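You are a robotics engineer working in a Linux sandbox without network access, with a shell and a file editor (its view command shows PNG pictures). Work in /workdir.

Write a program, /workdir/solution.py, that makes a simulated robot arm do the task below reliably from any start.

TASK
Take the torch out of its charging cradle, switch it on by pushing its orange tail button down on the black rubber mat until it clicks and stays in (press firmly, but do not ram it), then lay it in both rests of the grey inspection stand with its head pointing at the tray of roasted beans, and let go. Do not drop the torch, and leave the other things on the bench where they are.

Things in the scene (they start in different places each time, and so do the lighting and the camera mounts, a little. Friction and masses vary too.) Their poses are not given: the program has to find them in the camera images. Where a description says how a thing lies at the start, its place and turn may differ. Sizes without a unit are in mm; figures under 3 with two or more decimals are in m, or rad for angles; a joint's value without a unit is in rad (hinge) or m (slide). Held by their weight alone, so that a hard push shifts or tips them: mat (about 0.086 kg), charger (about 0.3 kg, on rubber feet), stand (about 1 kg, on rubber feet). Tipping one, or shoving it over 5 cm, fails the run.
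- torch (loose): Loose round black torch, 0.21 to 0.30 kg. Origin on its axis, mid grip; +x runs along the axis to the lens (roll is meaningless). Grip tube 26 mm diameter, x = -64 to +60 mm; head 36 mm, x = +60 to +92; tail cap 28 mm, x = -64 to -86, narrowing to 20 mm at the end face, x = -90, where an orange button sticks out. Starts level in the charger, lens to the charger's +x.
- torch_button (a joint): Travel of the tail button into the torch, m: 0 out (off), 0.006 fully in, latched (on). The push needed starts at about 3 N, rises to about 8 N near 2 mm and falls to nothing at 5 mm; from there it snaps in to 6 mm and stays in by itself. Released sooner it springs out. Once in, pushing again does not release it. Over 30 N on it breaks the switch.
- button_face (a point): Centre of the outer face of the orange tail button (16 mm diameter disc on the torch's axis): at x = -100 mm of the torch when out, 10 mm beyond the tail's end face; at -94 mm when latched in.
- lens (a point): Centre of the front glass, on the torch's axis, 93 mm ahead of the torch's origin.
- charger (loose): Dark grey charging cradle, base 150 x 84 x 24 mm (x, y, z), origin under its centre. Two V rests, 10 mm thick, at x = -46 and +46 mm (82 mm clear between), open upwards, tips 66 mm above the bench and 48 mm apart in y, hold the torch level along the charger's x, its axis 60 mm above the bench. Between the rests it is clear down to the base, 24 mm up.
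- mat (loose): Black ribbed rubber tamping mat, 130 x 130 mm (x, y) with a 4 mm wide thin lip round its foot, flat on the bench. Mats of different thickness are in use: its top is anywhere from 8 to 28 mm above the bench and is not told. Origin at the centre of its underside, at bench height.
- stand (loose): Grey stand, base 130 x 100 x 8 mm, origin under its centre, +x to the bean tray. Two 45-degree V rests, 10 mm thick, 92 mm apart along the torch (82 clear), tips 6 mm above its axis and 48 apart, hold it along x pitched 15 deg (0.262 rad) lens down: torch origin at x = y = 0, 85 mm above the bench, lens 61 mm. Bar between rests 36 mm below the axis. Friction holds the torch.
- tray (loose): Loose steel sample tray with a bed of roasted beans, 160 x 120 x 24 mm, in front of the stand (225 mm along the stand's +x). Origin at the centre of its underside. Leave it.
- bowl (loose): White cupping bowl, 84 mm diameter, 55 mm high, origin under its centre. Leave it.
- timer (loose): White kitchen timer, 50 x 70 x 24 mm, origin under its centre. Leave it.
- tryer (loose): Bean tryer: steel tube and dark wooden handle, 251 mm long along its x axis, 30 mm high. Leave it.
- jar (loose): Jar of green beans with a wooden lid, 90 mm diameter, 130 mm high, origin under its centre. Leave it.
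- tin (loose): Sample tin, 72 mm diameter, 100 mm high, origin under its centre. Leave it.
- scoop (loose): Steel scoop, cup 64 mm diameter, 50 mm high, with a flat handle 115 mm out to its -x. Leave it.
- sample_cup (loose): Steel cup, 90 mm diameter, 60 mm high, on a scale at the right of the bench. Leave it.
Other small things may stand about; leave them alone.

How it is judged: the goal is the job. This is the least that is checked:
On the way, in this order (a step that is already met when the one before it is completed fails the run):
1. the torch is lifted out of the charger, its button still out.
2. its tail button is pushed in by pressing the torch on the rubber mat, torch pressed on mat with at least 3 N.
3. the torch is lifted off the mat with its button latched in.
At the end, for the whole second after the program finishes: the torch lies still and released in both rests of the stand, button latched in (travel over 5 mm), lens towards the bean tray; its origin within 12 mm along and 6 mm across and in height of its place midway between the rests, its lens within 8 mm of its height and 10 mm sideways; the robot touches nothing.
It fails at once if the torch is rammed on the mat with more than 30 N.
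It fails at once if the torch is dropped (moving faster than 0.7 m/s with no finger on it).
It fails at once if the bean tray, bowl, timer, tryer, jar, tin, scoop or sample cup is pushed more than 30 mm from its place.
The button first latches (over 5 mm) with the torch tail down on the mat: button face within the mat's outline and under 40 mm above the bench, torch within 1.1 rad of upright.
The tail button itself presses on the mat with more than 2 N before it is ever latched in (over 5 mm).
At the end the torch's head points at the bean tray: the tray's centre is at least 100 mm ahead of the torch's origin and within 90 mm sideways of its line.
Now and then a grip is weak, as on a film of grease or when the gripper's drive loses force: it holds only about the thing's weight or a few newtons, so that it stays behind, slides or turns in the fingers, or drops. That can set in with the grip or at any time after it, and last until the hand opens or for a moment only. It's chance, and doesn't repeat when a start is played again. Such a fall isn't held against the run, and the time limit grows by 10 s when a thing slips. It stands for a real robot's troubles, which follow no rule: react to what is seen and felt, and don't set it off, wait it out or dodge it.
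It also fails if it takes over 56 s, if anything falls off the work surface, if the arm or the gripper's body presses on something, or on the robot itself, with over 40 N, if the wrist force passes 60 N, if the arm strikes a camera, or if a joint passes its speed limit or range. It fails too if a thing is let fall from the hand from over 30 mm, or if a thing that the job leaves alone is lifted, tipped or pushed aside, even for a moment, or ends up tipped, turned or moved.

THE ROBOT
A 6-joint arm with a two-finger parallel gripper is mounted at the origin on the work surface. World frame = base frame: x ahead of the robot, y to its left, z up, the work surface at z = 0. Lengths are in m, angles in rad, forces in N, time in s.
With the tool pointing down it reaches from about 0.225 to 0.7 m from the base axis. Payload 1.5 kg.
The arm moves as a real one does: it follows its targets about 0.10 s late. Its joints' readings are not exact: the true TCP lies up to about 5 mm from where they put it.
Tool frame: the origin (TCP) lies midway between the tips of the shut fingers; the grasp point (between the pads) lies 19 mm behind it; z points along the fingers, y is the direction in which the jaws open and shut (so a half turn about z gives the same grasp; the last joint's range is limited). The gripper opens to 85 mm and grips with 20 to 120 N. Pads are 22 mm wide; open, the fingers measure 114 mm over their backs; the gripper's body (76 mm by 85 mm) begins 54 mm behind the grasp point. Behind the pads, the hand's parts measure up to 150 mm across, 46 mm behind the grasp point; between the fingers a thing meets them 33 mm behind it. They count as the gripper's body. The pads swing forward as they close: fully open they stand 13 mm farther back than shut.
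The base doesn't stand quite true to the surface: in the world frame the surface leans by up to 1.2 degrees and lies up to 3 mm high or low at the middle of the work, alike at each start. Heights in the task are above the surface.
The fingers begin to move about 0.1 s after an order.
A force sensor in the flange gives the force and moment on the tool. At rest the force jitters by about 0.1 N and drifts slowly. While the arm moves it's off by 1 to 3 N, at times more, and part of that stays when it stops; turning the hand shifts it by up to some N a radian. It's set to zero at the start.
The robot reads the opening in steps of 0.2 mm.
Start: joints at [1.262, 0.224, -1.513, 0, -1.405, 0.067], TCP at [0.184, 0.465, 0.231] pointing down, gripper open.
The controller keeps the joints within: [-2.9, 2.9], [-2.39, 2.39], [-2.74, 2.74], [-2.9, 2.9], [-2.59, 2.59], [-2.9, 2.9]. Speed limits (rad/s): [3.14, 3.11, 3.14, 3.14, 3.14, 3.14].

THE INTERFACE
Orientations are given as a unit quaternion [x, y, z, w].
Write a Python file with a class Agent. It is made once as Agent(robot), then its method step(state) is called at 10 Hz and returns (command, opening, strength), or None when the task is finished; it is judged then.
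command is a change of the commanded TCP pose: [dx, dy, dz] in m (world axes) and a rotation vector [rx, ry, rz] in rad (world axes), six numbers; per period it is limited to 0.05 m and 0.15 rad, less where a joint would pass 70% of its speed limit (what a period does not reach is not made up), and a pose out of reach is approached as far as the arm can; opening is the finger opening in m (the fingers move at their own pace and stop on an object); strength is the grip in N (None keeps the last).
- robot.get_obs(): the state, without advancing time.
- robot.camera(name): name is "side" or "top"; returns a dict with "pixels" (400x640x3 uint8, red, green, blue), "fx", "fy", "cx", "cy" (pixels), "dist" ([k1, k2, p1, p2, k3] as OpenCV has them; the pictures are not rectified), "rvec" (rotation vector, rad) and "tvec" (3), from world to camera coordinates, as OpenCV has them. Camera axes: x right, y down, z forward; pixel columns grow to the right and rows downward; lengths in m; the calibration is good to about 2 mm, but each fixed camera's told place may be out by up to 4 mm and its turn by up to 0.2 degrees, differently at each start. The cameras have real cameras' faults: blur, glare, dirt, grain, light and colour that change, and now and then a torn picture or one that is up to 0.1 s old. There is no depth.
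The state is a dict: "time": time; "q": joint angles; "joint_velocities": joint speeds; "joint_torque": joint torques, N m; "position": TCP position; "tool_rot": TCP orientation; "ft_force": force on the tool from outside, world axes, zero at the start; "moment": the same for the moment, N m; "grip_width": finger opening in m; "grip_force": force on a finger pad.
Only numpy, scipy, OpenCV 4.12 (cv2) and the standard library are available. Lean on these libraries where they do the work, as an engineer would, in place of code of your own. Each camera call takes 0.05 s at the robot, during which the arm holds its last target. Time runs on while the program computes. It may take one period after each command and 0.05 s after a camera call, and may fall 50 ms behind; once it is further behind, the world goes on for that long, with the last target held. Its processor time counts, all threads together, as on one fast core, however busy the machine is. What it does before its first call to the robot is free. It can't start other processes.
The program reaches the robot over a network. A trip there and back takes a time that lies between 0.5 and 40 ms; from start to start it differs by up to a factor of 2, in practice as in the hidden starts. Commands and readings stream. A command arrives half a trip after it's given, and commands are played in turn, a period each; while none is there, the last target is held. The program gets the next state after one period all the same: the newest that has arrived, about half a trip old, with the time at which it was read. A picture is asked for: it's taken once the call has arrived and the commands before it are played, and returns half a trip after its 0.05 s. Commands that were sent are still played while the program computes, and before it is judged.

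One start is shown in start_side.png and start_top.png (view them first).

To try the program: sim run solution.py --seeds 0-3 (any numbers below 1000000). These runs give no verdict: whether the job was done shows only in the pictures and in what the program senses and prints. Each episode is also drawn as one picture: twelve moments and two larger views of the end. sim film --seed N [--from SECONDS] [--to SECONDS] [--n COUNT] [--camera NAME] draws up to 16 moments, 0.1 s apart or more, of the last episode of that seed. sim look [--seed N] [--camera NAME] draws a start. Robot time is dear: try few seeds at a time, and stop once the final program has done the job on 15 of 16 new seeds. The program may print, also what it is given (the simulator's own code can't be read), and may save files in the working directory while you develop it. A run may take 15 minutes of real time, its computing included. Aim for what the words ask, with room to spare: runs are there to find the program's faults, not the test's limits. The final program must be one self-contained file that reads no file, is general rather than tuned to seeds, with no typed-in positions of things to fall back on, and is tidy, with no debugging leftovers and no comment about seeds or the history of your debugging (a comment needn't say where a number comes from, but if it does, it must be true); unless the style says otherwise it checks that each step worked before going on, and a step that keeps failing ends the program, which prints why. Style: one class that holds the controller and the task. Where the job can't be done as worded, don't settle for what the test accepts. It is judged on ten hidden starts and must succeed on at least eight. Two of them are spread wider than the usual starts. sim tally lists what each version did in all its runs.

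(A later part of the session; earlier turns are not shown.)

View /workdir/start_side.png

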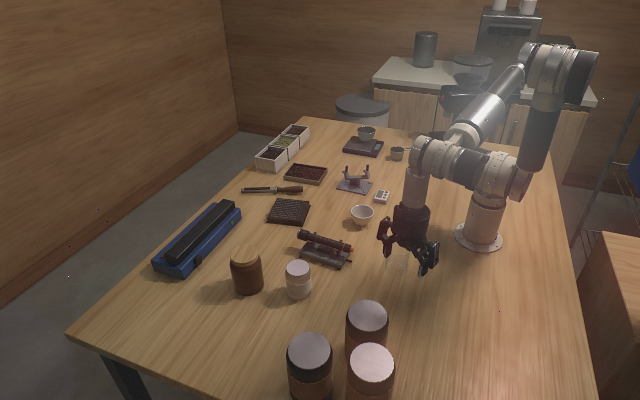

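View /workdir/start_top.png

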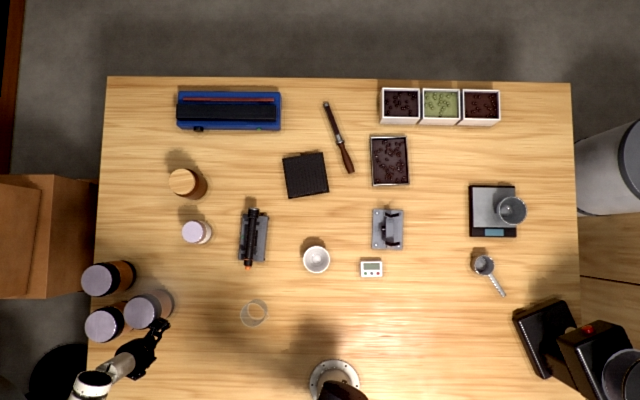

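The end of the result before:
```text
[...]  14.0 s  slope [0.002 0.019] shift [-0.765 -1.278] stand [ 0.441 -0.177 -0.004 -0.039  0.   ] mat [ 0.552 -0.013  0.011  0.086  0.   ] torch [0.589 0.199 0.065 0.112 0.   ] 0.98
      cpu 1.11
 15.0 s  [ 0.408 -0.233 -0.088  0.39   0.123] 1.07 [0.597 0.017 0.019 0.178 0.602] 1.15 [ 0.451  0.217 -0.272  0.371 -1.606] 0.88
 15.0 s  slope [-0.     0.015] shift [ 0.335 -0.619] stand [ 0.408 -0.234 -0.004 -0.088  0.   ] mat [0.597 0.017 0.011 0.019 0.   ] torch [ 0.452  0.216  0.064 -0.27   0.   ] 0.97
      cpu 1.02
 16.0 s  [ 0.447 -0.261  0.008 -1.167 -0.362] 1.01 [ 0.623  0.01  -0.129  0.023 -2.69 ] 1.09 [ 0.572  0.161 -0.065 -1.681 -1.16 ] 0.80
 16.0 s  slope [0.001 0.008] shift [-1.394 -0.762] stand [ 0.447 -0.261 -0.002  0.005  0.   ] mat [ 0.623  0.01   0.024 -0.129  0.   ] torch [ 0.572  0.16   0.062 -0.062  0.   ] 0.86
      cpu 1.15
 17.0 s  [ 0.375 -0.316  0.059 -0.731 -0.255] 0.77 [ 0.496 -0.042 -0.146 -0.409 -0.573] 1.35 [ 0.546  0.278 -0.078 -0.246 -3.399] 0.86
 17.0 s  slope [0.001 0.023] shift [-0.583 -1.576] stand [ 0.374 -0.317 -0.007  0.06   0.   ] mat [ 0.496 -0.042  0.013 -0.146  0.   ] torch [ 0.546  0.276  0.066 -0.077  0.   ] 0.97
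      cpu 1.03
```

```bash
cd /workdir; cat solution.py devtail.py > dev.py; sim run dev.py --seeds 0; cat > lg.py <<'E'
import pickle,sys,glob,numpy as np
from scipy.spatial.transform import Rotation as Ro
np.set_printoptions(precision=3,suppress=True,linewidth=220,floatmode='fixed',sign=' ')
f=sorted(glob.glob('data/run*.pkl'))[int(sys.argv[1])]
a,b=map(float,sys.argv[2:4]);k=int(sys.argv[4]) if len(sys.argv)>4 else 1
for s,c in pickle.load(open(f,'rb'))['log'][::k]:
    if a<=s['time']<=b and c: print('%5.2f'%s['time'],np.array2string(s['q'],precision=2),np.array2string(s['position']*1e3,precision=1),np.array2string(s['ft_force'],precision=1),s['moment'],'%.1f %.0f'%(s['grip_width']*1e3,s['grip_force']),'%.1f'%(c[0][2]*1e3))
E
python3 lg.py -1 0 60
```

```text
seed 0: ran (27.73 s, 0.53 s of it while the program computed)
  peaks (forces smoothed over 0.04 s; joint_speed as a share of its limit): {'wrist_N': 13.01, 'joint_speed': 0.68}
  printed:
      0.1 s  [ 0.5325 -0.2172  0.1348 -0.1527  1.6192] 1.12 [0.5953 0.0177 0.1062 0.1693 1.8998] 1.20 [ 0.4143  0.3141 -0.2837  0.3793 -1.5417] 0.79
      0.1 s  slope [-0.0015  0.0229] shift [0.0657 0.5992] stand [ 0.5332 -0.2176 -0.0054  0.1337  0.    ] mat [0.5953 0.0177 0.0089 0.1062 0.    ] torch [ 0.4138  0.3123  0.0668 -0.2905  0.    ] 0.86
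      5.7 s  width 0.023975
     23.4 s  [0.0001 0.0002 0.0034 0.0007 0.0006]
    data/run1799215919900661398.pkl
seed 0 drawn, picture: /workdir/pics/film_16_0.png
1 run
 0.00 [ 1.26  0.22 -1.51  0.00 -1.40  0.07] [ 183.4  464.9  230.7] [ 0.0  0.0  0.0] [-0.000 -0.000  0.000] 85.4 0 0.0
 0.10 [ 1.26  0.22 -1.51  0.00 -1.40  0.07] [ 183.4  464.9  230.7] [-0.0 -0.1  0.0] [-0.000  0.001  0.007] 85.4 0 -0.5
 1.08 [ 1.26  0.22 -1.51  0.00 -1.40  0.07] [ 183.4  464.9  230.7] [ 0.0 -0.2 -0.0] [-0.008  0.002  0.000] 85.0 0 -1.3
 1.18 [ 1.26  0.22 -1.51  0.00 -1.40  0.07] [ 184.5  464.4  230.7] [-0.4  0.3 -0.1] [ 0.033  0.036 -0.001] 73.8 0 -2.1
 1.28 [ 1.25  0.22 -1.51  0.00 -1.41  0.09] [ 189.8  461.5  231.3] [-1.7  0.5  0.1] [ 0.018  0.056  0.001] 60.7 0 -2.7
 1.38 [ 1.23  0.23 -1.51  0.00 -1.42  0.12] [ 198.7  455.9  230.5] [ 0.4  2.0 -0.2] [ 0.042 -0.001 -0.008] 60.0 0 -3.3
 1.48 [ 1.20  0.24 -1.51  0.00 -1.43  0.16] [ 209.5  448.8  227.3] [ 0.1  0.6  0.1] [ 0.020  0.008 -0.000] 60.0 0 -3.8
 1.58 [ 1.17  0.25 -1.50  0.01 -1.44  0.20] [ 222.2  440.3  223.9] [ 0.6  1.1  0.1] [ 0.029 -0.039 -0.008] 60.0 0 -4.1
 1.68 [ 1.13  0.26 -1.49  0.02 -1.45  0.24] [ 236.8  430.7  220.2] [ 0.2 -0.3 -0.6] [ 0.028 -0.038  0.000] 60.0 0 -4.4
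 1.78 [ 1.08  0.28 -1.48  0.03 -1.47  0.29] [ 252.8  420.2  216.1] [-0.9  0.4 -0.7] [ 0.029 -0.068 -0.007] 60.0 0 -4.6
 1.88 [ 1.03  0.30 -1.47  0.04 -1.48  0.35] [ 270.0  408.9  211.7] [ 2.2 -1.1 -1.2] [ 0.016 -0.111 -0.009] 60.0 0 -4.7
 1.98 [ 0.98  0.32 -1.45  0.06 -1.50  0.40] [ 287.8  397.3  207.2] [ 2.1 -1.6 -0.9] [ 0.001 -0.161 -0.008] 60.0 0 -4.7
 2.08 [ 0.92  0.35 -1.43  0.07 -1.51  0.45] [ 306.0  385.5  202.5] [ 2.1 -1.6 -1.0] [-0.001 -0.191 -0.012] 60.0 0 -4.5
 2.18 [ 0.86  0.37 -1.41  0.10 -1.53  0.50] [ 324.3  373.7  197.8] [ 1.5 -1.8 -1.4] [-0.031 -0.216 -0.006] 60.0 0 -4.3
 2.28 [ 0.81  0.40 -1.38  0.12 -1.54  0.55] [ 342.2  362.3  193.3] [ 4.4 -0.7 -0.7] [-0.033 -0.269 -0.019] 60.0 0 -4.1
 2.38 [ 0.75  0.43 -1.36  0.14 -1.55  0.60] [ 359.4  351.4  188.8] [ 2.5 -3.5 -2.3] [-0.081 -0.280 -0.010] 60.0 0 -3.7
 2.48 [ 0.70  0.45 -1.34  0.16 -1.56  0.64] [ 375.6  341.2  184.7] [ 2.8 -4.0 -2.2] [-0.147 -0.305 -0.003] 60.0 0 -3.2
 2.58 [ 0.66  0.48 -1.31  0.19 -1.57  0.69] [ 390.4  331.9  180.9] [ 3.4 -3.8 -1.4] [-0.147 -0.334 -0.011] 60.0 0 -2.7
 2.68 [ 0.62  0.50 -1.29  0.21 -1.57  0.72] [ 403.5  323.9  177.6] [ 3.2 -4.6 -2.6] [-0.214 -0.321 -0.002] 60.0 0 -2.0
 2.78 [ 0.58  0.52 -1.28  0.22 -1.58  0.75] [ 414.3  317.1  174.8] [ 4.8 -4.5 -3.3] [-0.218 -0.346 -0.011] 60.0 0 -1.3
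 2.88 [ 0.56  0.53 -1.27  0.24 -1.58  0.78] [ 422.3  312.2  172.4] [ 3.9 -5.7 -1.6] [-0.239 -0.354 -0.014] 60.0 0 -0.4
 2.98 [ 0.54  0.54 -1.26  0.25 -1.58  0.79] [ 427.2  309.1  170.3] [ 3.4 -5.5 -1.8] [-0.257 -0.343 -0.004] 60.0 0 0.0
 3.08 [ 0.54  0.55 -1.25  0.25 -1.58  0.80] [ 429.1  307.8  169.3] [ 4.3 -4.8 -2.0] [-0.263 -0.371 -0.019] 60.0 0 0.0
 3.18 [ 0.54  0.55 -1.25  0.25 -1.58  0.80] [ 429.1  307.9  169.2] [ 3.6 -5.3 -2.2] [-0.262 -0.345 -0.016] 60.0 0 0.0
 3.28 [ 0.54  0.55 -1.25  0.25 -1.58  0.80] [ 429.1  308.0  169.3] [ 3.5 -5.2 -1.9] [-0.264 -0.343 -0.020] 60.0 0 -8.4
 3.38 [ 0.54  0.55 -1.25  0.25 -1.58  0.80] [ 429.0  308.0  168.9] [ 3.5 -5.2 -1.7] [-0.254 -0.336 -0.015] 60.0 0 -20.1
 3.48 [ 0.54  0.55 -1.26  0.25 -1.57  0.80] [ 430.7  309.0  163.5] [ 3.5 -4.0 -0.1] [-0.219 -0.308 -0.016] 60.0 0 -23.9
 3.58 [ 0.54  0.57 -1.28  0.25 -1.53  0.79] [ 430.9  309.1  144.7] [ 3.6 -5.5 -1.1] [-0.257 -0.336 -0.022] 60.0 0 -20.1
 3.68 [ 0.54  0.59 -1.31  0.26 -1.49  0.77] [ 429.9  308.8  121.2] [ 3.6 -5.3 -1.6] [-0.245 -0.344 -0.020] 60.0 0 -8.4
 3.78 [ 0.54  0.61 -1.32  0.26 -1.45  0.76] [ 429.2  308.5  101.0] [ 3.5 -5.6 -1.7] [-0.254 -0.359 -0.012] 60.0 0 0.0
 3.88 [ 0.54  0.63 -1.33  0.26 -1.43  0.76] [ 428.7  308.2   90.4] [ 4.0 -5.4 -2.8] [-0.262 -0.369 -0.008] 60.0 0 0.0
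 3.98 [ 0.54  0.63 -1.34  0.26 -1.43  0.76] [ 429.1  308.0   88.6] [ 2.9 -4.8 -1.4] [-0.234 -0.328 -0.010] 60.0 0 0.0
 4.08 [ 0.54  0.63 -1.34  0.26 -1.43  0.76] [ 429.4  307.9   88.4] [ 3.1 -4.7 -1.5] [-0.230 -0.323 -0.017] 60.0 0 -2.8
 4.18 [ 0.53  0.63 -1.34  0.26 -1.43  0.76] [ 429.2  307.8   87.8] [ 3.3 -5.0 -1.6] [-0.231 -0.325 -0.018] 60.0 0 -7.0
 4.28 [ 0.53  0.63 -1.34  0.26 -1.42  0.76] [ 428.7  307.7   85.4] [ 3.6 -5.0 -1.6] [-0.249 -0.333 -0.014] 60.0 0 -9.0
 4.38 [ 0.53  0.63 -1.36  0.26 -1.40  0.75] [ 427.4  307.2   79.8] [ 2.5 -5.0 -1.4] [-0.272 -0.328 -0.002] 60.0 0 -9.0
 4.48 [ 0.54  0.63 -1.37  0.26 -1.38  0.75] [ 424.2  307.6   70.7] [ 3.3 -4.5 -1.6] [-0.238 -0.336 -0.012] 60.0 0 -7.0
 4.58 [ 0.54  0.64 -1.39  0.26 -1.36  0.75] [ 420.1  308.8   61.1] [ 3.7 -5.4 -1.9] [-0.260 -0.337 -0.011] 60.0 0 -2.8
 4.68 [ 0.55  0.64 -1.40  0.27 -1.35  0.75] [ 416.9  310.0   53.9] [ 3.0 -6.2 -1.5] [-0.252 -0.343 -0.015] 60.0 0 0.0
 4.78 [ 0.55  0.65 -1.40  0.27 -1.34  0.75] [ 415.5  310.8   50.7] [ 3.1 -5.5 -2.3] [-0.261 -0.336 -0.006] 60.0 0 0.0
 4.88 [ 0.55  0.65 -1.40  0.27 -1.34  0.75] [ 415.5  311.2   50.4] [ 3.4 -5.4 -1.8] [-0.262 -0.336 -0.012] 60.0 0 0.0
 4.98 [ 0.55  0.65 -1.40  0.27 -1.34  0.75] [ 415.4  311.2   50.4] [ 3.4 -5.2 -2.0] [-0.259 -0.340 -0.015] 60.0 0 0.0
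 5.08 [ 0.55  0.65 -1.40  0.27 -1.34  0.75] [ 415.5  311.3   50.4] [ 3.4 -5.4 -1.8] [-0.261 -0.337 -0.007] 60.0 0 0.0
 5.18 [ 0.55  0.65 -1.40  0.27 -1.34  0.75] [ 415.4  311.3   50.4] [ 3.3 -5.4 -2.1] [-0.265 -0.338 -0.011] 48.1 0 0.0
 5.28 [ 0.55  0.65 -1.40  0.27 -1.34  0.75] [ 415.4  311.3   50.4] [ 3.4 -5.5 -1.9] [-0.269 -0.341 -0.010] 33.1 0 0.0
 5.38 [ 0.55  0.65 -1.40  0.27 -1.34  0.75] [ 415.6  311.7   50.5] [ 5.3 -5.7 10.8] [-0.082 -0.008  0.018] 24.0 78 0.0
 5.48 [ 0.55  0.65 -1.40  0.27 -1.34  0.75] [ 415.6  311.7   50.6] [ 5.1 -5.6 11.0] [-0.028  0.035  0.019] 24.0 78 0.0
 5.58 [ 0.55  0.65 -1.40  0.27 -1.34  0.75] [ 415.6  311.7   50.5] [ 5.1 -5.7 11.0] [-0.028  0.033  0.018] 24.0 78 0.0
 5.68 [ 0.55  0.65 -1.40  0.27 -1.34  0.75] [ 415.6  311.7   50.5] [ 5.2 -5.7 11.1] [-0.031  0.023  0.021] 24.0 78 3.9
 5.78 [ 0.55  0.65 -1.40  0.27 -1.34  0.75] [ 415.6  311.7   50.5] [ 5.1 -5.7 10.9] [-0.032  0.027  0.017] 24.0 78 10.2
 5.88 [ 0.55  0.65 -1.40  0.27 -1.34  0.75] [ 415.4  311.7   50.8] [ 5.5 -3.9 -3.6] [ 0.012 -0.787 -0.137] 24.0 78 14.4
 5.98 [ 0.55  0.64 -1.40  0.27 -1.36  0.76] [ 411.7  309.9   57.4] [ 3.2 -4.6 -5.4] [-0.322 -0.492  0.010] 24.0 78 16.5
 6.08 [ 0.55  0.62 -1.39  0.27 -1.39  0.76] [ 412.3  311.0   73.5] [ 3.1 -3.7 -5.9] [-0.271 -0.513 -0.026] 24.0 78 16.5
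 6.18 [ 0.55  0.59 -1.37  0.26 -1.42  0.77] [ 414.4  311.8   92.7] [ 3.3 -5.4 -3.6] [-0.305 -0.539 -0.019] 24.0 78 14.4
 6.28 [ 0.55  0.57 -1.36  0.26 -1.45  0.78] [ 414.8  312.1  109.7] [ 2.1 -5.2 -4.4] [-0.290 -0.512 -0.019] 24.0 78 10.2
 6.38 [ 0.55  0.56 -1.35  0.26 -1.48  0.79] [ 415.0  311.8  124.4] [ 3.2 -5.7 -4.1] [-0.307 -0.496 -0.018] 24.0 78 3.9
 6.48 [ 0.55  0.55 -1.33  0.26 -1.50  0.79] [ 415.4  311.8  135.2] [ 2.8 -5.5 -3.8] [-0.289 -0.499 -0.013] 24.0 78 0.0
 6.58 [ 0.55  0.54 -1.33  0.26 -1.51  0.80] [ 415.6  311.7  139.9] [ 3.1 -5.0 -4.3] [-0.289 -0.492 -0.021] 24.0 78 0.0
 6.68 [ 0.55  0.54 -1.33  0.26 -1.51  0.80] [ 415.4  311.5  140.4] [ 3.6 -4.8 -4.7] [-0.285 -0.509 -0.019] 24.0 78 0.0
 6.78 [ 0.55  0.54 -1.33  0.26 -1.51  0.80] [ 415.3  311.4  140.4] [ 3.1 -4.6 -4.9] [-0.293 -0.515 -0.017] 24.0 78 0.1
 7.23 [ 0.55  0.54 -1.33  0.26 -1.51  0.80] [ 415.4  311.0  140.4] [ 3.4 -4.0 -5.1] [-0.273 -0.506 -0.022] 24.0 78 0.4
 7.33 [ 0.55  0.54 -1.33  0.25 -1.51  0.79] [ 416.7  309.4  141.5] [ 3.2 -5.0 -5.4] [-0.271 -0.499 -0.020] 24.0 78 0.7
 7.43 [ 0.55  0.53 -1.33  0.23 -1.50  0.78] [ 421.2  306.1  143.3] [ 3.6 -4.1 -4.3] [-0.244 -0.515 -0.039] 24.0 78 1.0
 7.53 [ 0.55  0.52 -1.35  0.21 -1.48  0.75] [ 425.3  299.2  143.2] [ 3.7 -3.6 -4.6] [-0.221 -0.458 -0.022] 24.0 78 1.2
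 7.63 [ 0.56  0.49 -1.38  0.17 -1.45  0.72] [ 431.1  290.2  143.7] [ 2.7 -3.9 -4.5] [-0.179 -0.392 -0.029] 24.0 78 1.5
 7.73 [ 0.56  0.47 -1.41  0.13 -1.41  0.69] [ 438.9  279.6  144.9] [ 3.0 -2.8 -3.6] [-0.167 -0.353 -0.041] 24.0 78 1.8
 7.83 [ 0.56  0.43 -1.45  0.08 -1.36  0.64] [ 447.4  268.2  146.4] [ 4.0 -3.0 -3.1] [-0.130 -0.307 -0.036] 24.0 78 2.0
 7.93 [ 0.55  0.39 -1.50  0.04 -1.30  0.59] [ 456.7  256.0  148.0] [ 3.2 -1.0 -2.1] [-0.084 -0.200 -0.042] 24.0 78 2.3
 8.03 [ 0.54  0.34 -1.57 -0.01 -1.22  0.53] [ 467.8  241.6  150.1] [ 3.6 -3.8 -3.4] [-0.082 -0.141 -0.052] 24.0 78 2.5
 8.13 [ 0.53  0.29 -1.63 -0.04 -1.13  0.46] [ 479.7  226.0  152.3] [ 2.7 -3.5 -2.5] [-0.087 -0.040 -0.044] 24.0 78 2.7
 8.23 [ 0.50  0.23 -1.71 -0.07 -1.03  0.37] [ 492.2  209.9  154.8] [ 3.0 -2.8 -0.8] [-0.107  0.059 -0.055] 24.0 78 2.9
 8.33 [ 0.46  0.18 -1.78 -0.07 -0.93  0.27] [ 504.9  193.4  157.6] [ 3.1 -3.8 -0.6] [-0.050  0.189 -0.037] 24.0 78 3.0
 8.43 [ 0.41  0.13 -1.84 -0.05 -0.81  0.13] [ 518.1  176.2  160.8] [ 1.7 -3.2 -0.9] [-0.147  0.238 -0.053] 24.0 78 3.1
 8.53 [ 0.35  0.10 -1.90  0.02 -0.71 -0.04] [ 529.8  160.6  163.6] [ 2.9 -0.5 -1.5] [-0.188  0.297 -0.056] 24.0 79 3.2
 8.63 [ 0.28  0.07 -1.93  0.14 -0.64 -0.25] [ 540.1  146.4  166.1] [ 2.7 -3.9 -1.4] [-0.260  0.366 -0.069] 24.0 79 3.1
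 8.73 [ 0.21  0.07 -1.94  0.28 -0.60 -0.47] [ 548.5  135.0  168.0] [ 3.6 -1.3  0.6] [-0.283  0.401 -0.060] 24.0 79 3.0
 8.83 [ 0.15  0.07 -1.94  0.43 -0.59 -0.69] [ 555.4  125.2  171.0] [ 1.5 -1.1  0.1] [-0.269  0.427 -0.031] 24.0 79 2.8
 8.93 [ 0.08  0.08 -1.94  0.59 -0.59 -0.91] [ 561.5  114.7  171.7] [-0.4 -1.7  0.8] [-0.365  0.486 -0.051] 24.0 79 2.6
 9.03 [ 0.00  0.10 -1.93  0.75 -0.63 -1.13] [ 567.0  105.0  171.8] [ 1.2 -2.3  2.5] [-0.385  0.529 -0.021] 24.0 79 2.3
 9.13 [-0.07  0.13 -1.91  0.89 -0.69 -1.34] [ 574.9   94.2  174.1] [ 1.4 -1.8  1.6] [-0.437  0.515 -0.037] 24.0 79 1.9
 9.23 [-0.14  0.17 -1.88  1.00 -0.76 -1.50] [ 582.3   83.8  176.1] [ 0.7 -1.4  0.3] [-0.505  0.523 -0.045] 24.0 79 1.4
 9.33 [-0.20  0.21 -1.86  1.07 -0.82 -1.62] [ 588.3   75.3  177.7] [ 1.6 -1.8  0.4] [-0.535  0.524 -0.056] 24.0 79 0.9
 9.43 [-0.23  0.24 -1.83  1.11 -0.87 -1.69] [ 592.7   69.0  178.8] [ 0.2 -1.3  1.9] [-0.564  0.539 -0.032] 24.0 79 0.3
 9.53 [-0.26  0.26 -1.82  1.14 -0.91 -1.73] [ 595.5   64.9  179.5] [ 1.1 -2.1  0.9] [-0.602  0.527 -0.063] 24.0 79 0.0
 9.63 [-0.27  0.28 -1.81  1.15 -0.92 -1.75] [ 597.1   63.5  180.1] [ 0.7 -1.9  1.5] [-0.584  0.534 -0.026] 24.0 79 0.0
 9.73 [-0.27  0.28 -1.81  1.15 -0.93 -1.76] [ 597.8   63.0  180.3] [ 0.3 -2.1  1.2] [-0.592  0.541 -0.028] 24.0 79 0.0
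 9.83 [-0.27  0.28 -1.81  1.16 -0.93 -1.76] [ 598.2   62.7  180.4] [ 0.4 -2.0  1.8] [-0.578  0.533 -0.022] 24.0 79 1.8
 9.93 [-0.27  0.28 -1.81  1.16 -0.93 -1.77] [ 599.1   61.9  180.9] [-1.0 -0.7  1.3] [-0.543  0.572  0.049] 24.0 79 3.3
10.03 [-0.29  0.30 -1.80  1.20 -0.95 -1.84] [ 602.9   57.8  183.3] [-0.5  1.3  0.2] [-0.555  0.609  0.084] 24.0 79 1.8
10.13 [-0.33  0.34 -1.77  1.24 -1.01 -1.90] [ 610.0   49.2  186.2] [ 1.2 -1.5  0.3] [-0.610  0.519 -0.060] 24.0 79 0.0
10.23 [-0.35  0.38 -1.74  1.26 -1.04 -1.94] [ 615.3   41.4  185.7] [-0.3 -2.3  1.7] [-0.693  0.534 -0.113] 24.0 79 0.0
10.33 [-0.36  0.38 -1.74  1.27 -1.05 -1.95] [ 615.8   40.2  185.4] [-0.2 -2.1  1.3] [-0.661  0.598 -0.000] 24.0 79 0.0
10.43 [-0.36  0.38 -1.74  1.27 -1.05 -1.95] [ 615.6   40.8  185.9] [-0.1 -1.8  1.6] [-0.635  0.576 -0.000] 24.0 79 -3.4
10.88 [-0.36  0.38 -1.74  1.27 -1.06 -1.95] [ 616.0   40.9  186.6] [-0.5 -1.6  2.2] [-0.636  0.574  0.006] 24.0 79 -8.7
10.98 [-0.36  0.39 -1.74  1.27 -1.06 -1.96] [ 616.8   41.3  186.7] [ 0.1 -2.2  2.3] [-0.599  0.520 -0.022] 24.0 79 -11.9
11.08 [-0.36  0.40 -1.74  1.28 -1.05 -1.98] [ 618.0   41.6  180.3] [-0.5 -2.6  1.6] [-0.608  0.547  0.009] 24.0 79 -13.0
11.18 [-0.36  0.42 -1.74  1.30 -1.04 -2.01] [ 618.7   41.5  167.3] [-0.7 -1.5  1.2] [-0.628  0.550 -0.029] 24.0 79 -11.9
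11.28 [-0.36  0.45 -1.74  1.31 -1.03 -2.04] [ 617.8   42.5  152.4] [-0.7 -1.9  1.8] [-0.645  0.584  0.002] 24.0 79 -8.7
11.38 [-0.36  0.47 -1.75  1.33 -1.03 -2.07] [ 617.7   43.1  139.6] [-0.4 -2.1  1.8] [-0.642  0.576  0.006] 24.0 79 -3.4
11.48 [-0.36  0.49 -1.75  1.34 -1.02 -2.09] [ 617.5   43.6  130.2] [-0.3 -1.9  0.4] [-0.682  0.605 -0.008] 24.0 79 0.0
11.58 [-0.36  0.50 -1.75  1.34 -1.02 -2.10] [ 617.3   43.8  126.0] [ 0.0 -1.7  1.3] [-0.663  0.586 -0.010] 24.0 79 0.0
11.68 [-0.36  0.50 -1.75  1.34 -1.02 -2.10] [ 617.5   43.8  125.8] [-0.0 -1.7  2.4] [-0.626  0.567 -0.002] 24.0 79 0.0
11.78 [-0.36  0.50 -1.75  1.34 -1.02 -2.10] [ 617.6   43.8  125.8] [ 0.3 -1.9  2.2] [-0.630  0.558 -0.010] 24.0 79 0.0
11.88 [-0.36  0.50 -1.75  1.34 -1.02 -2.10] [ 617.6   43.7  125.8] [-0.0 -1.9  2.1] [-0.629  0.556 -0.014] 24.0 79 0.0
11.98 [-0.36  0.50 -1.75  1.34 -1.02 -2.10] [ 617.6   43.7  125.7] [ 0.3 -1.8  2.2] [-0.629  0.554 -0.021] 24.0 79 -0.8
12.08 [-0.36  0.50 -1.75  1.34 -1.02 -2.10] [ 617.5   43.7  125.7] [ 0.3 -1.9  2.5] [-0.612  0.549 -0.023] 24.0 79 -0.8
12.18 [-0.36  0.50 -1.75  1.34 -1.02 -2.10] [ 617.1   43.9  125.3] [-0.1 -1.8  1.8] [-0.645  0.583  0.001] 24.0 79 -0.8
12.28 [-0.36  0.50 -1.75  1.34 -1.02 -2.10] [ 617.4   43.9  125.5] [-0.1 -1.7  2.3] [-0.608  0.535 -0.014] 24.0 79 -0.8
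12.38 [-0.36  0.50 -1.75  1.35 -1.02 -2.11] [ 617.3   44.0  124.5] [-0.6 -1.6  2.4] [-0.614  0.554  0.000] 24.0 79 -0.8
12.48 [-0.36  0.50 -1.75  1.35 -1.02 -2.11] [ 617.2   44.1  123.2] [ 0.3 -1.6  2.3] [-0.628  0.542 -0.018] 24.0 79 -0.8
12.58 [-0.36  0.51 -1.75  1.35 -1.02 -2.11] [ 617.1   43.8  122.3] [ 0.4 -1.5  2.0] [-0.632  0.554 -0.024] 24.0 79 -0.8
12.68 [-0.36  0.51 -1.75  1.35 -1.02 -2.11] [ 617.1   43.4  121.5] [-0.0 -1.9  1.9] [-0.635  0.563 -0.014] 24.0 79 -0.8
12.78 [-0.36  0.51 -1.75  1.35 -1.02 -2.11] [ 617.0   43.2  120.7] [ 0.1 -1.3  2.3] [-0.624  0.550 -0.015] 24.0 79 -0.8
12.88 [-0.36  0.51 -1.75  1.35 -1.02 -2.12] [ 616.7   43.2  119.7] [-0.1 -1.7  2.3] [-0.623  0.550 -0.011] 24.0 79 -0.8
12.98 [-0.36  0.51 -1.75  1.35 -1.02 -2.12] [ 616.7   43.0  118.8] [ 0.1 -2.3  4.3] [-0.416  0.387 -0.018] 24.0 79 -0.8
13.08 [-0.36  0.51 -1.75  1.35 -1.02 -2.12] [ 616.8   42.9  118.4] [ 0.5 -1.8  5.8] [-0.258  0.277 -0.006] 24.0 79 -0.8
13.18 [-0.36  0.52 -1.75  1.35 -1.02 -2.12] [ 616.9   42.8  117.8] [-0.1 -1.7  7.1] [-0.104  0.156  0.005] 24.0 79 -0.8
13.28 [-0.36  0.52 -1.75  1.35 -1.02 -2.12] [ 616.9   42.8  117.1] [-0.4 -2.5  8.0] [ 0.045  0.024  0.009] 24.0 79 -0.8
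13.38 [-0.36  0.52 -1.75  1.36 -1.02 -2.13] [ 616.9   42.7  116.5] [-0.4 -2.0  9.3] [ 0.182 -0.093  0.014] 24.0 79 -0.8
13.48 [-0.36  0.52 -1.75  1.36 -1.02 -2.13] [ 616.8   42.6  115.7] [-1.1 -1.4 10.3] [ 0.261 -0.153  0.025] 24.0 79 -0.8
13.58 [-0.36  0.52 -1.75  1.36 -1.02 -2.13] [ 616.7   42.5  114.9] [-0.4 -1.9 10.0] [ 0.199 -0.134 -0.001] 24.0 79 -0.8
13.68 [-0.36  0.52 -1.75  1.36 -1.02 -2.13] [ 616.4   42.3  113.8] [ 0.2 -2.4  3.6] [-0.565  0.430 -0.050] 24.0 79 -0.8
13.78 [-0.37  0.53 -1.75  1.36 -1.02 -2.14] [ 616.3   42.2  112.5] [ 0.6 -1.3  9.3] [ 0.205 -0.128 -0.010] 24.0 79 -0.8
13.88 [-0.37  0.53 -1.75  1.36 -1.02 -2.14] [ 616.5   42.2  112.4] [-0.0 -1.1 11.7] [ 0.489 -0.271  0.055] 24.0 79 -0.8
13.98 [-0.37  0.53 -1.75  1.36 -1.02 -2.14] [ 616.8   42.2  112.3] [-1.0 -1.3 15.7] [ 0.886 -0.550  0.080] 24.0 79 0.0
14.08 [-0.37  0.53 -1.75  1.36 -1.02 -2.14] [ 617.1   42.1  112.2] [-0.7 -0.9 17.9] [ 1.127 -0.748  0.097] 24.0 79 0.0
14.18 [-0.37  0.53 -1.75  1.36 -1.02 -2.14] [ 617.1   42.1  112.2] [-0.5 -1.2 17.8] [ 1.086 -0.780  0.055] 24.0 79 0.0
14.28 [-0.37  0.53 -1.75  1.36 -1.02 -2.14] [ 617.1   42.0  112.2] [-0.6 -1.3 17.6] [ 1.057 -0.791  0.037] 24.0 79 0.0
14.38 [-0.37  0.53 -1.75  1.36 -1.02 -2.14] [ 617.1   42.0  112.2] [-0.5 -1.5 17.5] [ 1.044 -0.806  0.026] 24.0 79 3.4
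14.48 [-0.37  0.53 -1.75  1.36 -1.02 -2.14] [ 617.1   42.0  112.2] [-0.5 -1.5 17.6] [ 1.033 -0.816  0.014] 24.0 79 9.1
14.58 [-0.37  0.53 -1.75  1.36 -1.02 -2.13] [ 617.0   41.8  112.4] [ 1.3 -3.0  7.2] [-0.247 -0.181 -0.255] 24.0 79 12.8
14.68 [-0.37  0.52 -1.75  1.35 -1.02 -2.11] [ 615.7   40.6  116.4] [-0.7 -1.4  0.0] [-0.730  0.663  0.026] 24.0 79 14.7
14.78 [-0.37  0.49 -1.75  1.33 -1.02 -2.08] [ 615.9   39.6  129.8] [ 0.1 -1.9  2.3] [-0.649  0.565 -0.016] 24.0 79 14.7
14.88 [-0.37  0.46 -1.75  1.31 -1.03 -2.04] [ 615.4   38.9  144.6] [-0.1 -3.0  0.5] [-0.649  0.554 -0.037] 24.0 79 12.8
14.98 [-0.37  0.43 -1.75  1.30 -1.04 -2.01] [ 614.2   38.5  157.9] [-0.9 -1.7  1.0] [-0.636  0.563 -0.005] 24.0 79 9.1
15.08 [-0.36  0.40 -1.75  1.28 -1.04 -1.98] [ 613.6   38.5  170.2] [-0.9 -1.1  1.5] [-0.649  0.580 -0.009] 24.0 79 3.4
15.18 [-0.36  0.39 -1.74  1.27 -1.05 -1.96] [ 614.6   39.3  181.6] [ 0.2 -1.1  2.3] [-0.593  0.523 -0.019] 24.0 79 0.0
15.28 [-0.36  0.38 -1.74  1.27 -1.05 -1.95] [ 615.4   40.2  187.8] [ 0.2 -2.0  1.9] [-0.606  0.524 -0.029] 24.0 79 0.0
15.38 [-0.36  0.38 -1.74  1.27 -1.05 -1.94] [ 615.5   41.1  188.8] [-0.4 -2.6  1.0] [-0.668  0.590  0.004] 24.0 79 0.0
15.48 [-0.36  0.38 -1.74  1.26 -1.06 -1.94] [ 615.4   41.6  188.9] [-0.8 -2.2  1.4] [-0.656  0.584  0.000] 24.0 79 -0.3
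15.93 [-0.36  0.38 -1.73  1.26 -1.06 -1.94] [ 615.6   42.0  189.7] [ 0.4 -1.6  0.9] [-0.663  0.573 -0.020] 24.0 79 -0.9
16.03 [-0.36  0.37 -1.73  1.25 -1.05 -1.93] [ 614.5   41.7  190.3] [ 0.4 -1.4  1.8] [-0.593  0.558  0.034] 24.0 79 -1.4
16.13 [-0.35  0.36 -1.73  1.23 -1.04 -1.90] [ 614.4   37.3  189.6] [ 0.3 -1.6  1.0] [-0.617  0.550 -0.007] 24.0 79 -1.9
16.23 [-0.35  0.34 -1.73  1.18 -1.01 -1.85] [ 613.0   31.3  188.4] [ 0.3 -1.3  1.5] [-0.557  0.537 -0.003] 24.0 79 -2.3
16.33 [-0.34  0.32 -1.73  1.12 -0.98 -1.78] [ 610.3   23.5  185.9] [ 0.9 -1.2  1.9] [-0.533  0.519 -0.016] 24.0 79 -2.6
16.43 [-0.32  0.30 -1.73  1.03 -0.95 -1.69] [ 606.5   14.0  182.4] [-0.3 -2.7  1.4] [-0.521  0.532 -0.023] 24.0 79 -2.8
16.53 [-0.30  0.28 -1.72  0.93 -0.93 -1.57] [ 603.2    2.4  179.9] [ 0.5  0.0  1.6] [-0.465  0.499 -0.026] 24.0 79 -2.9
16.63 [-0.28  0.27 -1.71  0.80 -0.91 -1.44] [599.6 -10.6 177.4] [ 1.6 -0.2  0.3] [-0.411  0.464 -0.019] 24.0 79 -3.0
16.73 [-0.26  0.26 -1.69  0.67 -0.91 -1.29] [595.7 -25.0 174.8] [ 1.3  0.8  1.0] [-0.322  0.459 -0.004] 24.0 79 -2.9
16.83 [-0.23  0.26 -1.66  0.53 -0.92 -1.14] [593.3 -41.3 175.0] [ 2.2 -0.4  0.7] [-0.285  0.339 -0.043] 24.0 79 -2.8
16.93 [-0.21  0.28 -1.62  0.40 -0.96 -1.00] [589.1 -56.8 174.8] [ 3.1 -2.0 -0.8] [-0.250  0.301 -0.028] 24.0 79 -2.7
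17.03 [-0.19  0.30 -1.57  0.28 -1.02 -0.87] [584.1 -72.9 172.3] [ 1.9 -1.2  1.0] [-0.161  0.217 -0.031] 24.0 79 -2.5
17.13 [-0.18  0.35 -1.52  0.18 -1.09 -0.76] [578.9 -89.2 169.6] [ 2.5 -0.5  0.5] [-0.132  0.134 -0.035] 24.0 79 -2.2
17.23 [-0.17  0.40 -1.45  0.09 -1.18 -0.67] [ 573.6 -105.6  167.2] [ 3.4 -2.0 -2.0] [-0.085  0.023 -0.033] 24.0 79 -2.0
17.33 [-0.16  0.46 -1.37  0.02 -1.28 -0.59] [ 568.3 -121.6  165.0] [ 3.3 -1.4 -3.2] [-0.043 -0.084 -0.030] 24.0 79 -1.7
17.43 [-0.16  0.52 -1.29 -0.03 -1.38 -0.53] [ 563.0 -137.0  162.9] [ 2.4 -2.5 -4.5] [-0.049 -0.172 -0.022] 24.0 79 -1.5
17.53 [-0.16  0.60 -1.20 -0.08 -1.48 -0.49] [ 558.4 -149.8  161.1] [ 3.6 -0.9 -5.8] [ 0.002 -0.289 -0.008] 24.0 79 -1.2
17.63 [-0.17  0.67 -1.11 -0.11 -1.58 -0.46] [ 554.0 -161.9  159.4] [ 3.5 -0.5 -5.0] [ 0.025 -0.400 -0.009] 24.0 79 -1.0
17.73 [-0.18  0.74 -1.02 -0.14 -1.68 -0.43] [ 549.6 -174.2  158.0] [ 2.0 -1.9 -4.4] [ 0.016 -0.470 -0.002] 24.0 79 -0.8
17.83 [-0.18  0.82 -0.93 -0.16 -1.76 -0.42] [ 545.6 -185.3  156.7] [ 3.4 -2.0 -4.5] [ 0.018 -0.578  0.005] 24.0 79 -0.6
17.93 [-0.19  0.88 -0.85 -0.18 -1.84 -0.41] [ 542.1 -194.9  155.5] [ 2.8 -2.0 -3.9] [ 0.004 -0.646  0.013] 24.0 79 -0.4
18.03 [-0.20  0.94 -0.77 -0.20 -1.91 -0.40] [ 539.3 -202.7  154.6] [ 2.4 -2.9 -4.7] [-0.003 -0.698  0.022] 24.0 79 -0.2
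18.13 [-0.21  0.99 -0.71 -0.21 -1.96 -0.40] [ 537.1 -208.5  153.7] [ 2.1 -3.0 -5.8] [-0.013 -0.753  0.023] 24.0 79 -0.1
18.23 [-0.22  1.02 -0.67 -0.22 -2.00 -0.40] [ 535.7 -212.3  152.9] [ 2.0 -4.3 -5.8] [-0.033 -0.757  0.041] 24.0 79 0.0
18.33 [-0.22  1.03 -0.65 -0.22 -2.02 -0.40] [ 534.3 -214.2  152.2] [ 3.1 -3.8 -5.2] [-0.030 -0.783  0.034] 24.0 79 0.0
18.43 [-0.22  1.04 -0.65 -0.22 -2.02 -0.40] [ 533.0 -215.4  151.4] [ 2.2 -3.3 -4.9] [-0.013 -0.770  0.033] 24.0 79 0.0
18.53 [-0.22  1.04 -0.65 -0.22 -2.02 -0.40] [ 532.2 -216.3  151.1] [ 2.7 -3.1 -4.4] [-0.018 -0.780  0.025] 24.0 79 -5.0
18.63 [-0.22  1.04 -0.65 -0.22 -2.02 -0.40] [ 531.7 -216.9  150.3] [ 2.5 -2.7 -5.8] [-0.014 -0.772  0.023] 24.0 79 -11.8
18.73 [-0.22  1.04 -0.65 -0.22 -2.02 -0.40] [ 531.7 -217.4  147.9] [ 2.0 -2.7 -3.7] [-0.018 -0.679  0.015] 24.0 79 -14.1
18.83 [-0.22  1.05 -0.66 -0.22 -2.00 -0.39] [ 532.2 -218.7  136.5] [ 2.5 -1.7 -4.5] [-0.023 -0.769  0.035] 24.0 79 -11.8
18.93 [-0.23  1.06 -0.68 -0.22 -1.97 -0.38] [ 530.6 -219.6  121.3] [ 2.8 -2.5 -6.5] [-0.005 -0.802  0.027] 24.0 79 -5.0
19.03 [-0.23  1.07 -0.70 -0.22 -1.95 -0.38] [ 529.6 -219.8  108.5] [ 2.3 -3.2 -6.0] [-0.010 -0.852  0.027] 24.0 79 0.0
19.13 [-0.23  1.07 -0.70 -0.22 -1.94 -0.38] [ 529.4 -219.6  102.5] [ 2.3 -3.4 -6.1] [-0.009 -0.836  0.025] 24.0 79 0.0
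19.23 [-0.23  1.07 -0.70 -0.22 -1.94 -0.38] [ 529.6 -219.5  101.7] [ 2.0 -2.5 -5.2] [-0.004 -0.785  0.017] 24.0 79 0.0
19.33 [-0.23  1.07 -0.70 -0.22 -1.94 -0.38] [ 529.8 -219.4  101.6] [ 1.9 -3.0 -5.8] [-0.018 -0.779  0.033] 24.0 79 0.9
19.43 [-0.23  1.07 -0.70 -0.22 -1.94 -0.38] [ 529.9 -219.3  101.5] [ 2.0 -2.9 -5.5] [-0.018 -0.777  0.026] 24.0 79 0.9
19.53 [-0.23  1.07 -0.71 -0.22 -1.94 -0.38] [ 529.7 -219.1  100.9] [ 2.5 -3.0 -5.3] [-0.010 -0.796  0.019] 24.0 79 0.0
19.63 [-0.23  1.07 -0.71 -0.22 -1.94 -0.38] [ 529.5 -218.8  100.4] [ 2.8 -2.4 -5.2] [ 0.002 -0.806  0.017] 24.0 79 0.0
19.73 [-0.23  1.07 -0.71 -0.22 -1.94 -0.38] [ 529.8 -218.8  101.5] [ 2.4 -3.0 -4.8] [-0.014 -0.782  0.023] 24.0 79 0.0
19.83 [-0.23  1.07 -0.71 -0.22 -1.94 -0.38] [ 530.1 -218.9  102.5] [ 2.3 -3.3 -5.7] [-0.026 -0.785  0.026] 24.0 79 0.9
19.93 [-0.23  1.07 -0.71 -0.22 -1.94 -0.38] [ 530.2 -219.0  103.1] [ 2.2 -3.3 -5.8] [-0.032 -0.789  0.038] 24.0 79 0.0
20.03 [-0.23  1.07 -0.71 -0.22 -1.94 -0.38] [ 530.8 -218.0  103.7] [ 2.4 -3.1 -5.6] [-0.010 -0.779  0.026] 24.0 79 0.0
20.13 [-0.22  1.07 -0.71 -0.22 -1.94 -0.38] [ 531.3 -217.2  104.0] [ 2.4 -3.0 -5.4] [-0.003 -0.785  0.019] 24.0 79 0.0
20.23 [-0.22  1.07 -0.71 -0.22 -1.94 -0.38] [ 531.4 -216.8  104.1] [ 2.3 -3.4 -5.8] [-0.020 -0.788  0.036] 24.0 79 -2.8
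20.68 [-0.22  1.07 -0.71 -0.22 -1.94 -0.38] [ 531.6 -216.4  104.2] [ 2.8 -3.7 -5.7] [-0.028 -0.797  0.030] 24.0 79 -6.6
20.78 [-0.22  1.07 -0.71 -0.22 -1.93 -0.37] [ 532.6 -216.8  103.4] [ 1.8 -3.6 -4.9] [-0.022 -0.754  0.033] 24.0 79 -7.9
20.88 [-0.22  1.07 -0.71 -0.22 -1.92 -0.37] [ 533.4 -217.2   99.7] [ 2.2 -3.5 -4.8] [-0.020 -0.724  0.034] 24.0 79 -6.6
20.98 [-0.22  1.08 -0.72 -0.22 -1.91 -0.37] [ 532.8 -217.3   91.4] [ 2.2 -4.3 -5.0] [-0.012 -0.760  0.036] 24.0 79 -2.8
21.08 [-0.22  1.09 -0.73 -0.22 -1.90 -0.37] [ 531.9 -217.2   82.9] [ 2.9 -4.1 -5.7] [-0.019 -0.806  0.040] 24.0 79 0.0
21.18 [-0.22  1.09 -0.73 -0.22 -1.90 -0.37] [ 531.4 -216.9   78.5] [ 2.2 -3.1 -5.3] [-0.002 -0.800  0.029] 24.0 79 0.0
21.28 [-0.22  1.09 -0.73 -0.21 -1.89 -0.37] [ 531.5 -216.9   78.0] [ 2.4 -2.8 -4.5] [-0.006 -0.770  0.025] 24.0 79 0.0
21.38 [-0.22  1.09 -0.73 -0.21 -1.89 -0.37] [ 531.5 -216.9   77.9] [ 2.3 -2.9 -4.7] [-0.006 -0.769  0.025] 24.0 79 0.0
21.48 [-0.22  1.09 -0.73 -0.21 -1.89 -0.37] [ 531.5 -216.9   77.9] [ 2.4 -2.9 -4.6] [-0.005 -0.772  0.022] 24.0 79 0.0
21.58 [-0.22  1.09 -0.73 -0.21 -1.89 -0.37] [ 531.5 -216.8   77.9] [ 2.4 -2.9 -4.9] [ 0.000 -0.773  0.025] 24.0 79 -0.8
21.68 [-0.22  1.09 -0.73 -0.21 -1.89 -0.37] [ 531.6 -216.8   77.9] [ 2.5 -2.7 -5.0] [-0.006 -0.769  0.026] 24.0 79 -0.8
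21.78 [-0.22  1.09 -0.73 -0.21 -1.89 -0.37] [ 531.8 -216.9   77.5] [ 2.8 -2.4 -4.8] [ 0.009 -0.780  0.017] 24.0 79 -0.8
21.88 [-0.22  1.09 -0.73 -0.21 -1.89 -0.37] [ 531.8 -216.9   76.5] [ 2.6 -3.3 -4.3] [-0.009 -0.777  0.034] 24.0 79 -0.8
21.98 [-0.22  1.09 -0.73 -0.21 -1.89 -0.37] [ 531.3 -217.2   75.4] [ 1.9 -3.0 -5.0] [-0.006 -0.770  0.029] 24.0 79 -0.8
22.08 [-0.22  1.10 -0.73 -0.21 -1.89 -0.36] [ 531.2 -217.6   74.5] [ 2.5 -3.2 -4.8] [-0.011 -0.775  0.028] 24.0 79 -0.8
22.18 [-0.22  1.10 -0.73 -0.21 -1.89 -0.36] [ 531.1 -217.7   73.8] [ 2.5 -3.2 -5.6] [-0.021 -0.785  0.034] 24.0 79 -0.8
22.28 [-0.22  1.10 -0.73 -0.21 -1.89 -0.36] [ 531.2 -217.6   72.9] [ 2.3 -2.9 -5.4] [-0.004 -0.775  0.021] 24.0 79 -0.8
22.38 [-0.22  1.10 -0.73 -0.21 -1.89 -0.36] [ 531.2 -217.6   72.1] [ 2.6 -2.7 -5.2] [ 0.001 -0.784  0.018] 24.0 79 -0.8
22.48 [-0.22  1.10 -0.73 -0.21 -1.88 -0.36] [ 531.1 -217.6   71.3] [ 2.3 -3.2 -5.0] [-0.010 -0.780  0.026] 24.0 79 -0.8
22.58 [-0.22  1.10 -0.73 -0.21 -1.88 -0.36] [ 531.1 -217.7   70.6] [ 2.4 -3.2 -5.2] [-0.020 -0.785  0.032] 24.0 79 -0.8
22.68 [-0.22  1.10 -0.73 -0.21 -1.88 -0.36] [ 531.2 -217.7   69.8] [ 2.5 -3.5 -5.5] [-0.024 -0.789  0.032] 24.0 79 -0.8
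22.78 [-0.22  1.10 -0.73 -0.21 -1.88 -0.36] [ 531.1 -217.7   69.0] [ 2.8 -3.3 -5.7] [-0.015 -0.801  0.027] 24.0 79 -0.8
22.88 [-0.22  1.10 -0.73 -0.21 -1.88 -0.36] [ 531.1 -217.7   68.2] [ 2.7 -2.5 -5.2] [ 0.008 -0.779  0.018] 24.0 79 -0.8
22.98 [-0.22  1.10 -0.73 -0.21 -1.88 -0.36] [ 531.1 -217.7   67.5] [ 2.3 -2.7 -3.4] [ 0.060 -0.668 -0.005] 24.0 79 -0.8
23.08 [-0.22  1.10 -0.73 -0.21 -1.88 -0.36] [ 531.0 -217.7   67.2] [ 1.8 -2.2 -0.5] [ 0.133 -0.409 -0.064] 24.0 79 0.0
23.18 [-0.22  1.10 -0.74 -0.21 -1.88 -0.36] [ 531.0 -217.7   66.9] [ 1.1 -1.0  1.7] [ 0.223 -0.181 -0.142] 24.0 79 0.0
23.28 [-0.22  1.10 -0.74 -0.21 -1.88 -0.36] [ 531.0 -217.7   66.8] [ 0.7 -0.6  3.3] [ 0.283  0.018 -0.183] 24.0 80 0.0
23.38 [-0.22  1.10 -0.74 -0.21 -1.88 -0.36] [ 531.0 -217.7   66.8] [ 0.9 -0.5  3.2] [ 0.277  0.014 -0.176] 24.0 80 0.0
23.48 [-0.22  1.10 -0.74 -0.21 -1.88 -0.36] [ 531.0 -217.7   66.7] [ 1.0 -0.5  3.3] [ 0.277  0.008 -0.179] 24.0 80 0.0
23.58 [-0.22  1.10 -0.74 -0.21 -1.88 -0.36] [ 531.2 -217.4   65.8] [ 1.9 -1.4 -2.6] [ 0.274 -0.325 -0.193] 26.1 1 0.0
23.68 [-0.22  1.11 -0.74 -0.21 -1.87 -0.36] [ 531.2 -217.5   65.1] [ 1.8 -4.0 -2.4] [-0.089 -0.487  0.047] 30.8 0 0.0
23.78 [-0.22  1.11 -0.74 -0.21 -1.87 -0.36] [ 531.2 -217.4   65.1] [ 2.4 -3.8 -2.4] [-0.079 -0.490  0.048] 35.7 0 0.0
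23.88 [-0.22  1.11 -0.74 -0.21 -1.87 -0.36] [ 531.2 -217.4   65.1] [ 2.2 -3.9 -2.8] [-0.089 -0.491  0.052] 40.6 0 0.0
23.98 [-0.22  1.11 -0.74 -0.21 -1.87 -0.36] [ 531.2 -217.4   65.1] [ 2.1 -3.9 -2.7] [-0.085 -0.495  0.045] 45.3 0 0.0
24.08 [-0.22  1.11 -0.74 -0.21 -1.87 -0.36] [ 531.2 -217.4   65.1] [ 2.3 -4.1 -2.9] [-0.083 -0.493  0.052] 50.2 0 0.0
24.18 [-0.22  1.11 -0.74 -0.21 -1.87 -0.36] [ 531.2 -217.5   65.1] [ 2.2 -3.9 -2.9] [-0.085 -0.494  0.046] 55.1 0 0.0
24.28 [-0.22  1.11 -0.74 -0.21 -1.87 -0.36] [ 531.2 -217.5   65.1] [ 2.4 -3.8 -2.9] [-0.088 -0.496  0.057] 60.0 0 0.0
24.38 [-0.22  1.11 -0.74 -0.21 -1.87 -0.36] [ 531.2 -217.5   65.1] [ 2.3 -4.2 -2.9] [-0.088 -0.489  0.053] 60.0 0 3.0
24.48 [-0.22  1.11 -0.74 -0.21 -1.87 -0.36] [ 531.2 -217.4   64.9] [ 2.2 -3.9 -2.7] [-0.086 -0.473  0.043] 60.0 0 7.6
24.58 [-0.22  1.11 -0.73 -0.21 -1.88 -0.36] [ 532.1 -217.5   65.8] [ 2.1 -3.1 -2.9] [-0.056 -0.501  0.035] 60.0 0 9.9
24.68 [-0.22  1.12 -0.68 -0.21 -1.91 -0.36] [ 536.8 -218.0   73.5] [ 1.2 -2.4 -3.0] [-0.059 -0.493  0.036] 60.0 0 9.9
24.78 [-0.22  1.14 -0.62 -0.21 -1.95 -0.37] [ 543.4 -218.4   83.1] [ 1.2 -3.1 -2.8] [-0.065 -0.490  0.032] 60.0 0 7.6
24.88 [-0.22  1.17 -0.56 -0.21 -1.99 -0.38] [ 550.4 -217.4   92.4] [ 2.0 -2.9 -2.9] [-0.087 -0.482  0.044] 60.0 0 3.0
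24.98 [-0.22  1.19 -0.50 -0.21 -2.02 -0.38] [ 555.9 -216.7   99.5] [ 2.5 -4.0 -2.7] [-0.093 -0.511  0.045] 60.0 0 0.0
25.08 [-0.22  1.21 -0.47 -0.22 -2.04 -0.39] [ 558.3 -216.4  102.6] [ 2.4 -2.9 -4.0] [-0.068 -0.514  0.038] 60.0 0 0.0
25.18 [-0.22  1.21 -0.46 -0.22 -2.05 -0.39] [ 558.4 -215.8  104.0] [ 2.1 -3.6 -3.7] [-0.078 -0.501  0.037] 60.0 0 0.0
25.28 [-0.21  1.21 -0.46 -0.22 -2.05 -0.39] [ 558.5 -214.9  104.6] [ 2.2 -3.9 -3.1] [-0.083 -0.498  0.034] 60.0 0 10.4
25.38 [-0.21  1.21 -0.46 -0.22 -2.05 -0.39] [ 558.6 -214.2  106.1] [ 2.3 -3.4 -4.1] [-0.072 -0.545  0.040] 60.0 0 24.8
25.48 [-0.21  1.21 -0.44 -0.22 -2.07 -0.39] [ 558.0 -213.7  114.3] [ 2.7 -3.1 -4.7] [-0.061 -0.565  0.036] 60.0 0 29.6
25.58 [-0.21  1.21 -0.39 -0.23 -2.12 -0.41] [ 558.1 -213.6  136.3] [ 4.3 -4.0 -5.9] [-0.051 -0.580  0.027] 60.0 0 24.8
25.68 [-0.21  1.21 -0.31 -0.24 -2.19 -0.43] [ 559.6 -214.0  169.5] [-0.2 -3.5 -2.2] [-0.084 -0.461  0.046] 60.0 0 10.4
25.78 [-0.21  1.24 -0.18 -0.26 -2.28 -0.46] [ 560.5 -214.2  197.0] [ 2.4 -2.5 -1.5] [-0.077 -0.431  0.035] 60.0 0 0.0
25.88 [-0.21  1.29 -0.06 -0.28 -2.34 -0.48] [ 560.7 -214.0  207.8] [ 2.3 -3.4 -1.8] [-0.078 -0.432  0.034] 60.0 0 0.0
25.98 [-0.21  1.31 -0.04 -0.28 -2.35 -0.48] [ 560.1 -213.7  206.5] [ 2.2 -3.2 -2.8] [-0.064 -0.509  0.034] 60.0 0 0.0
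```

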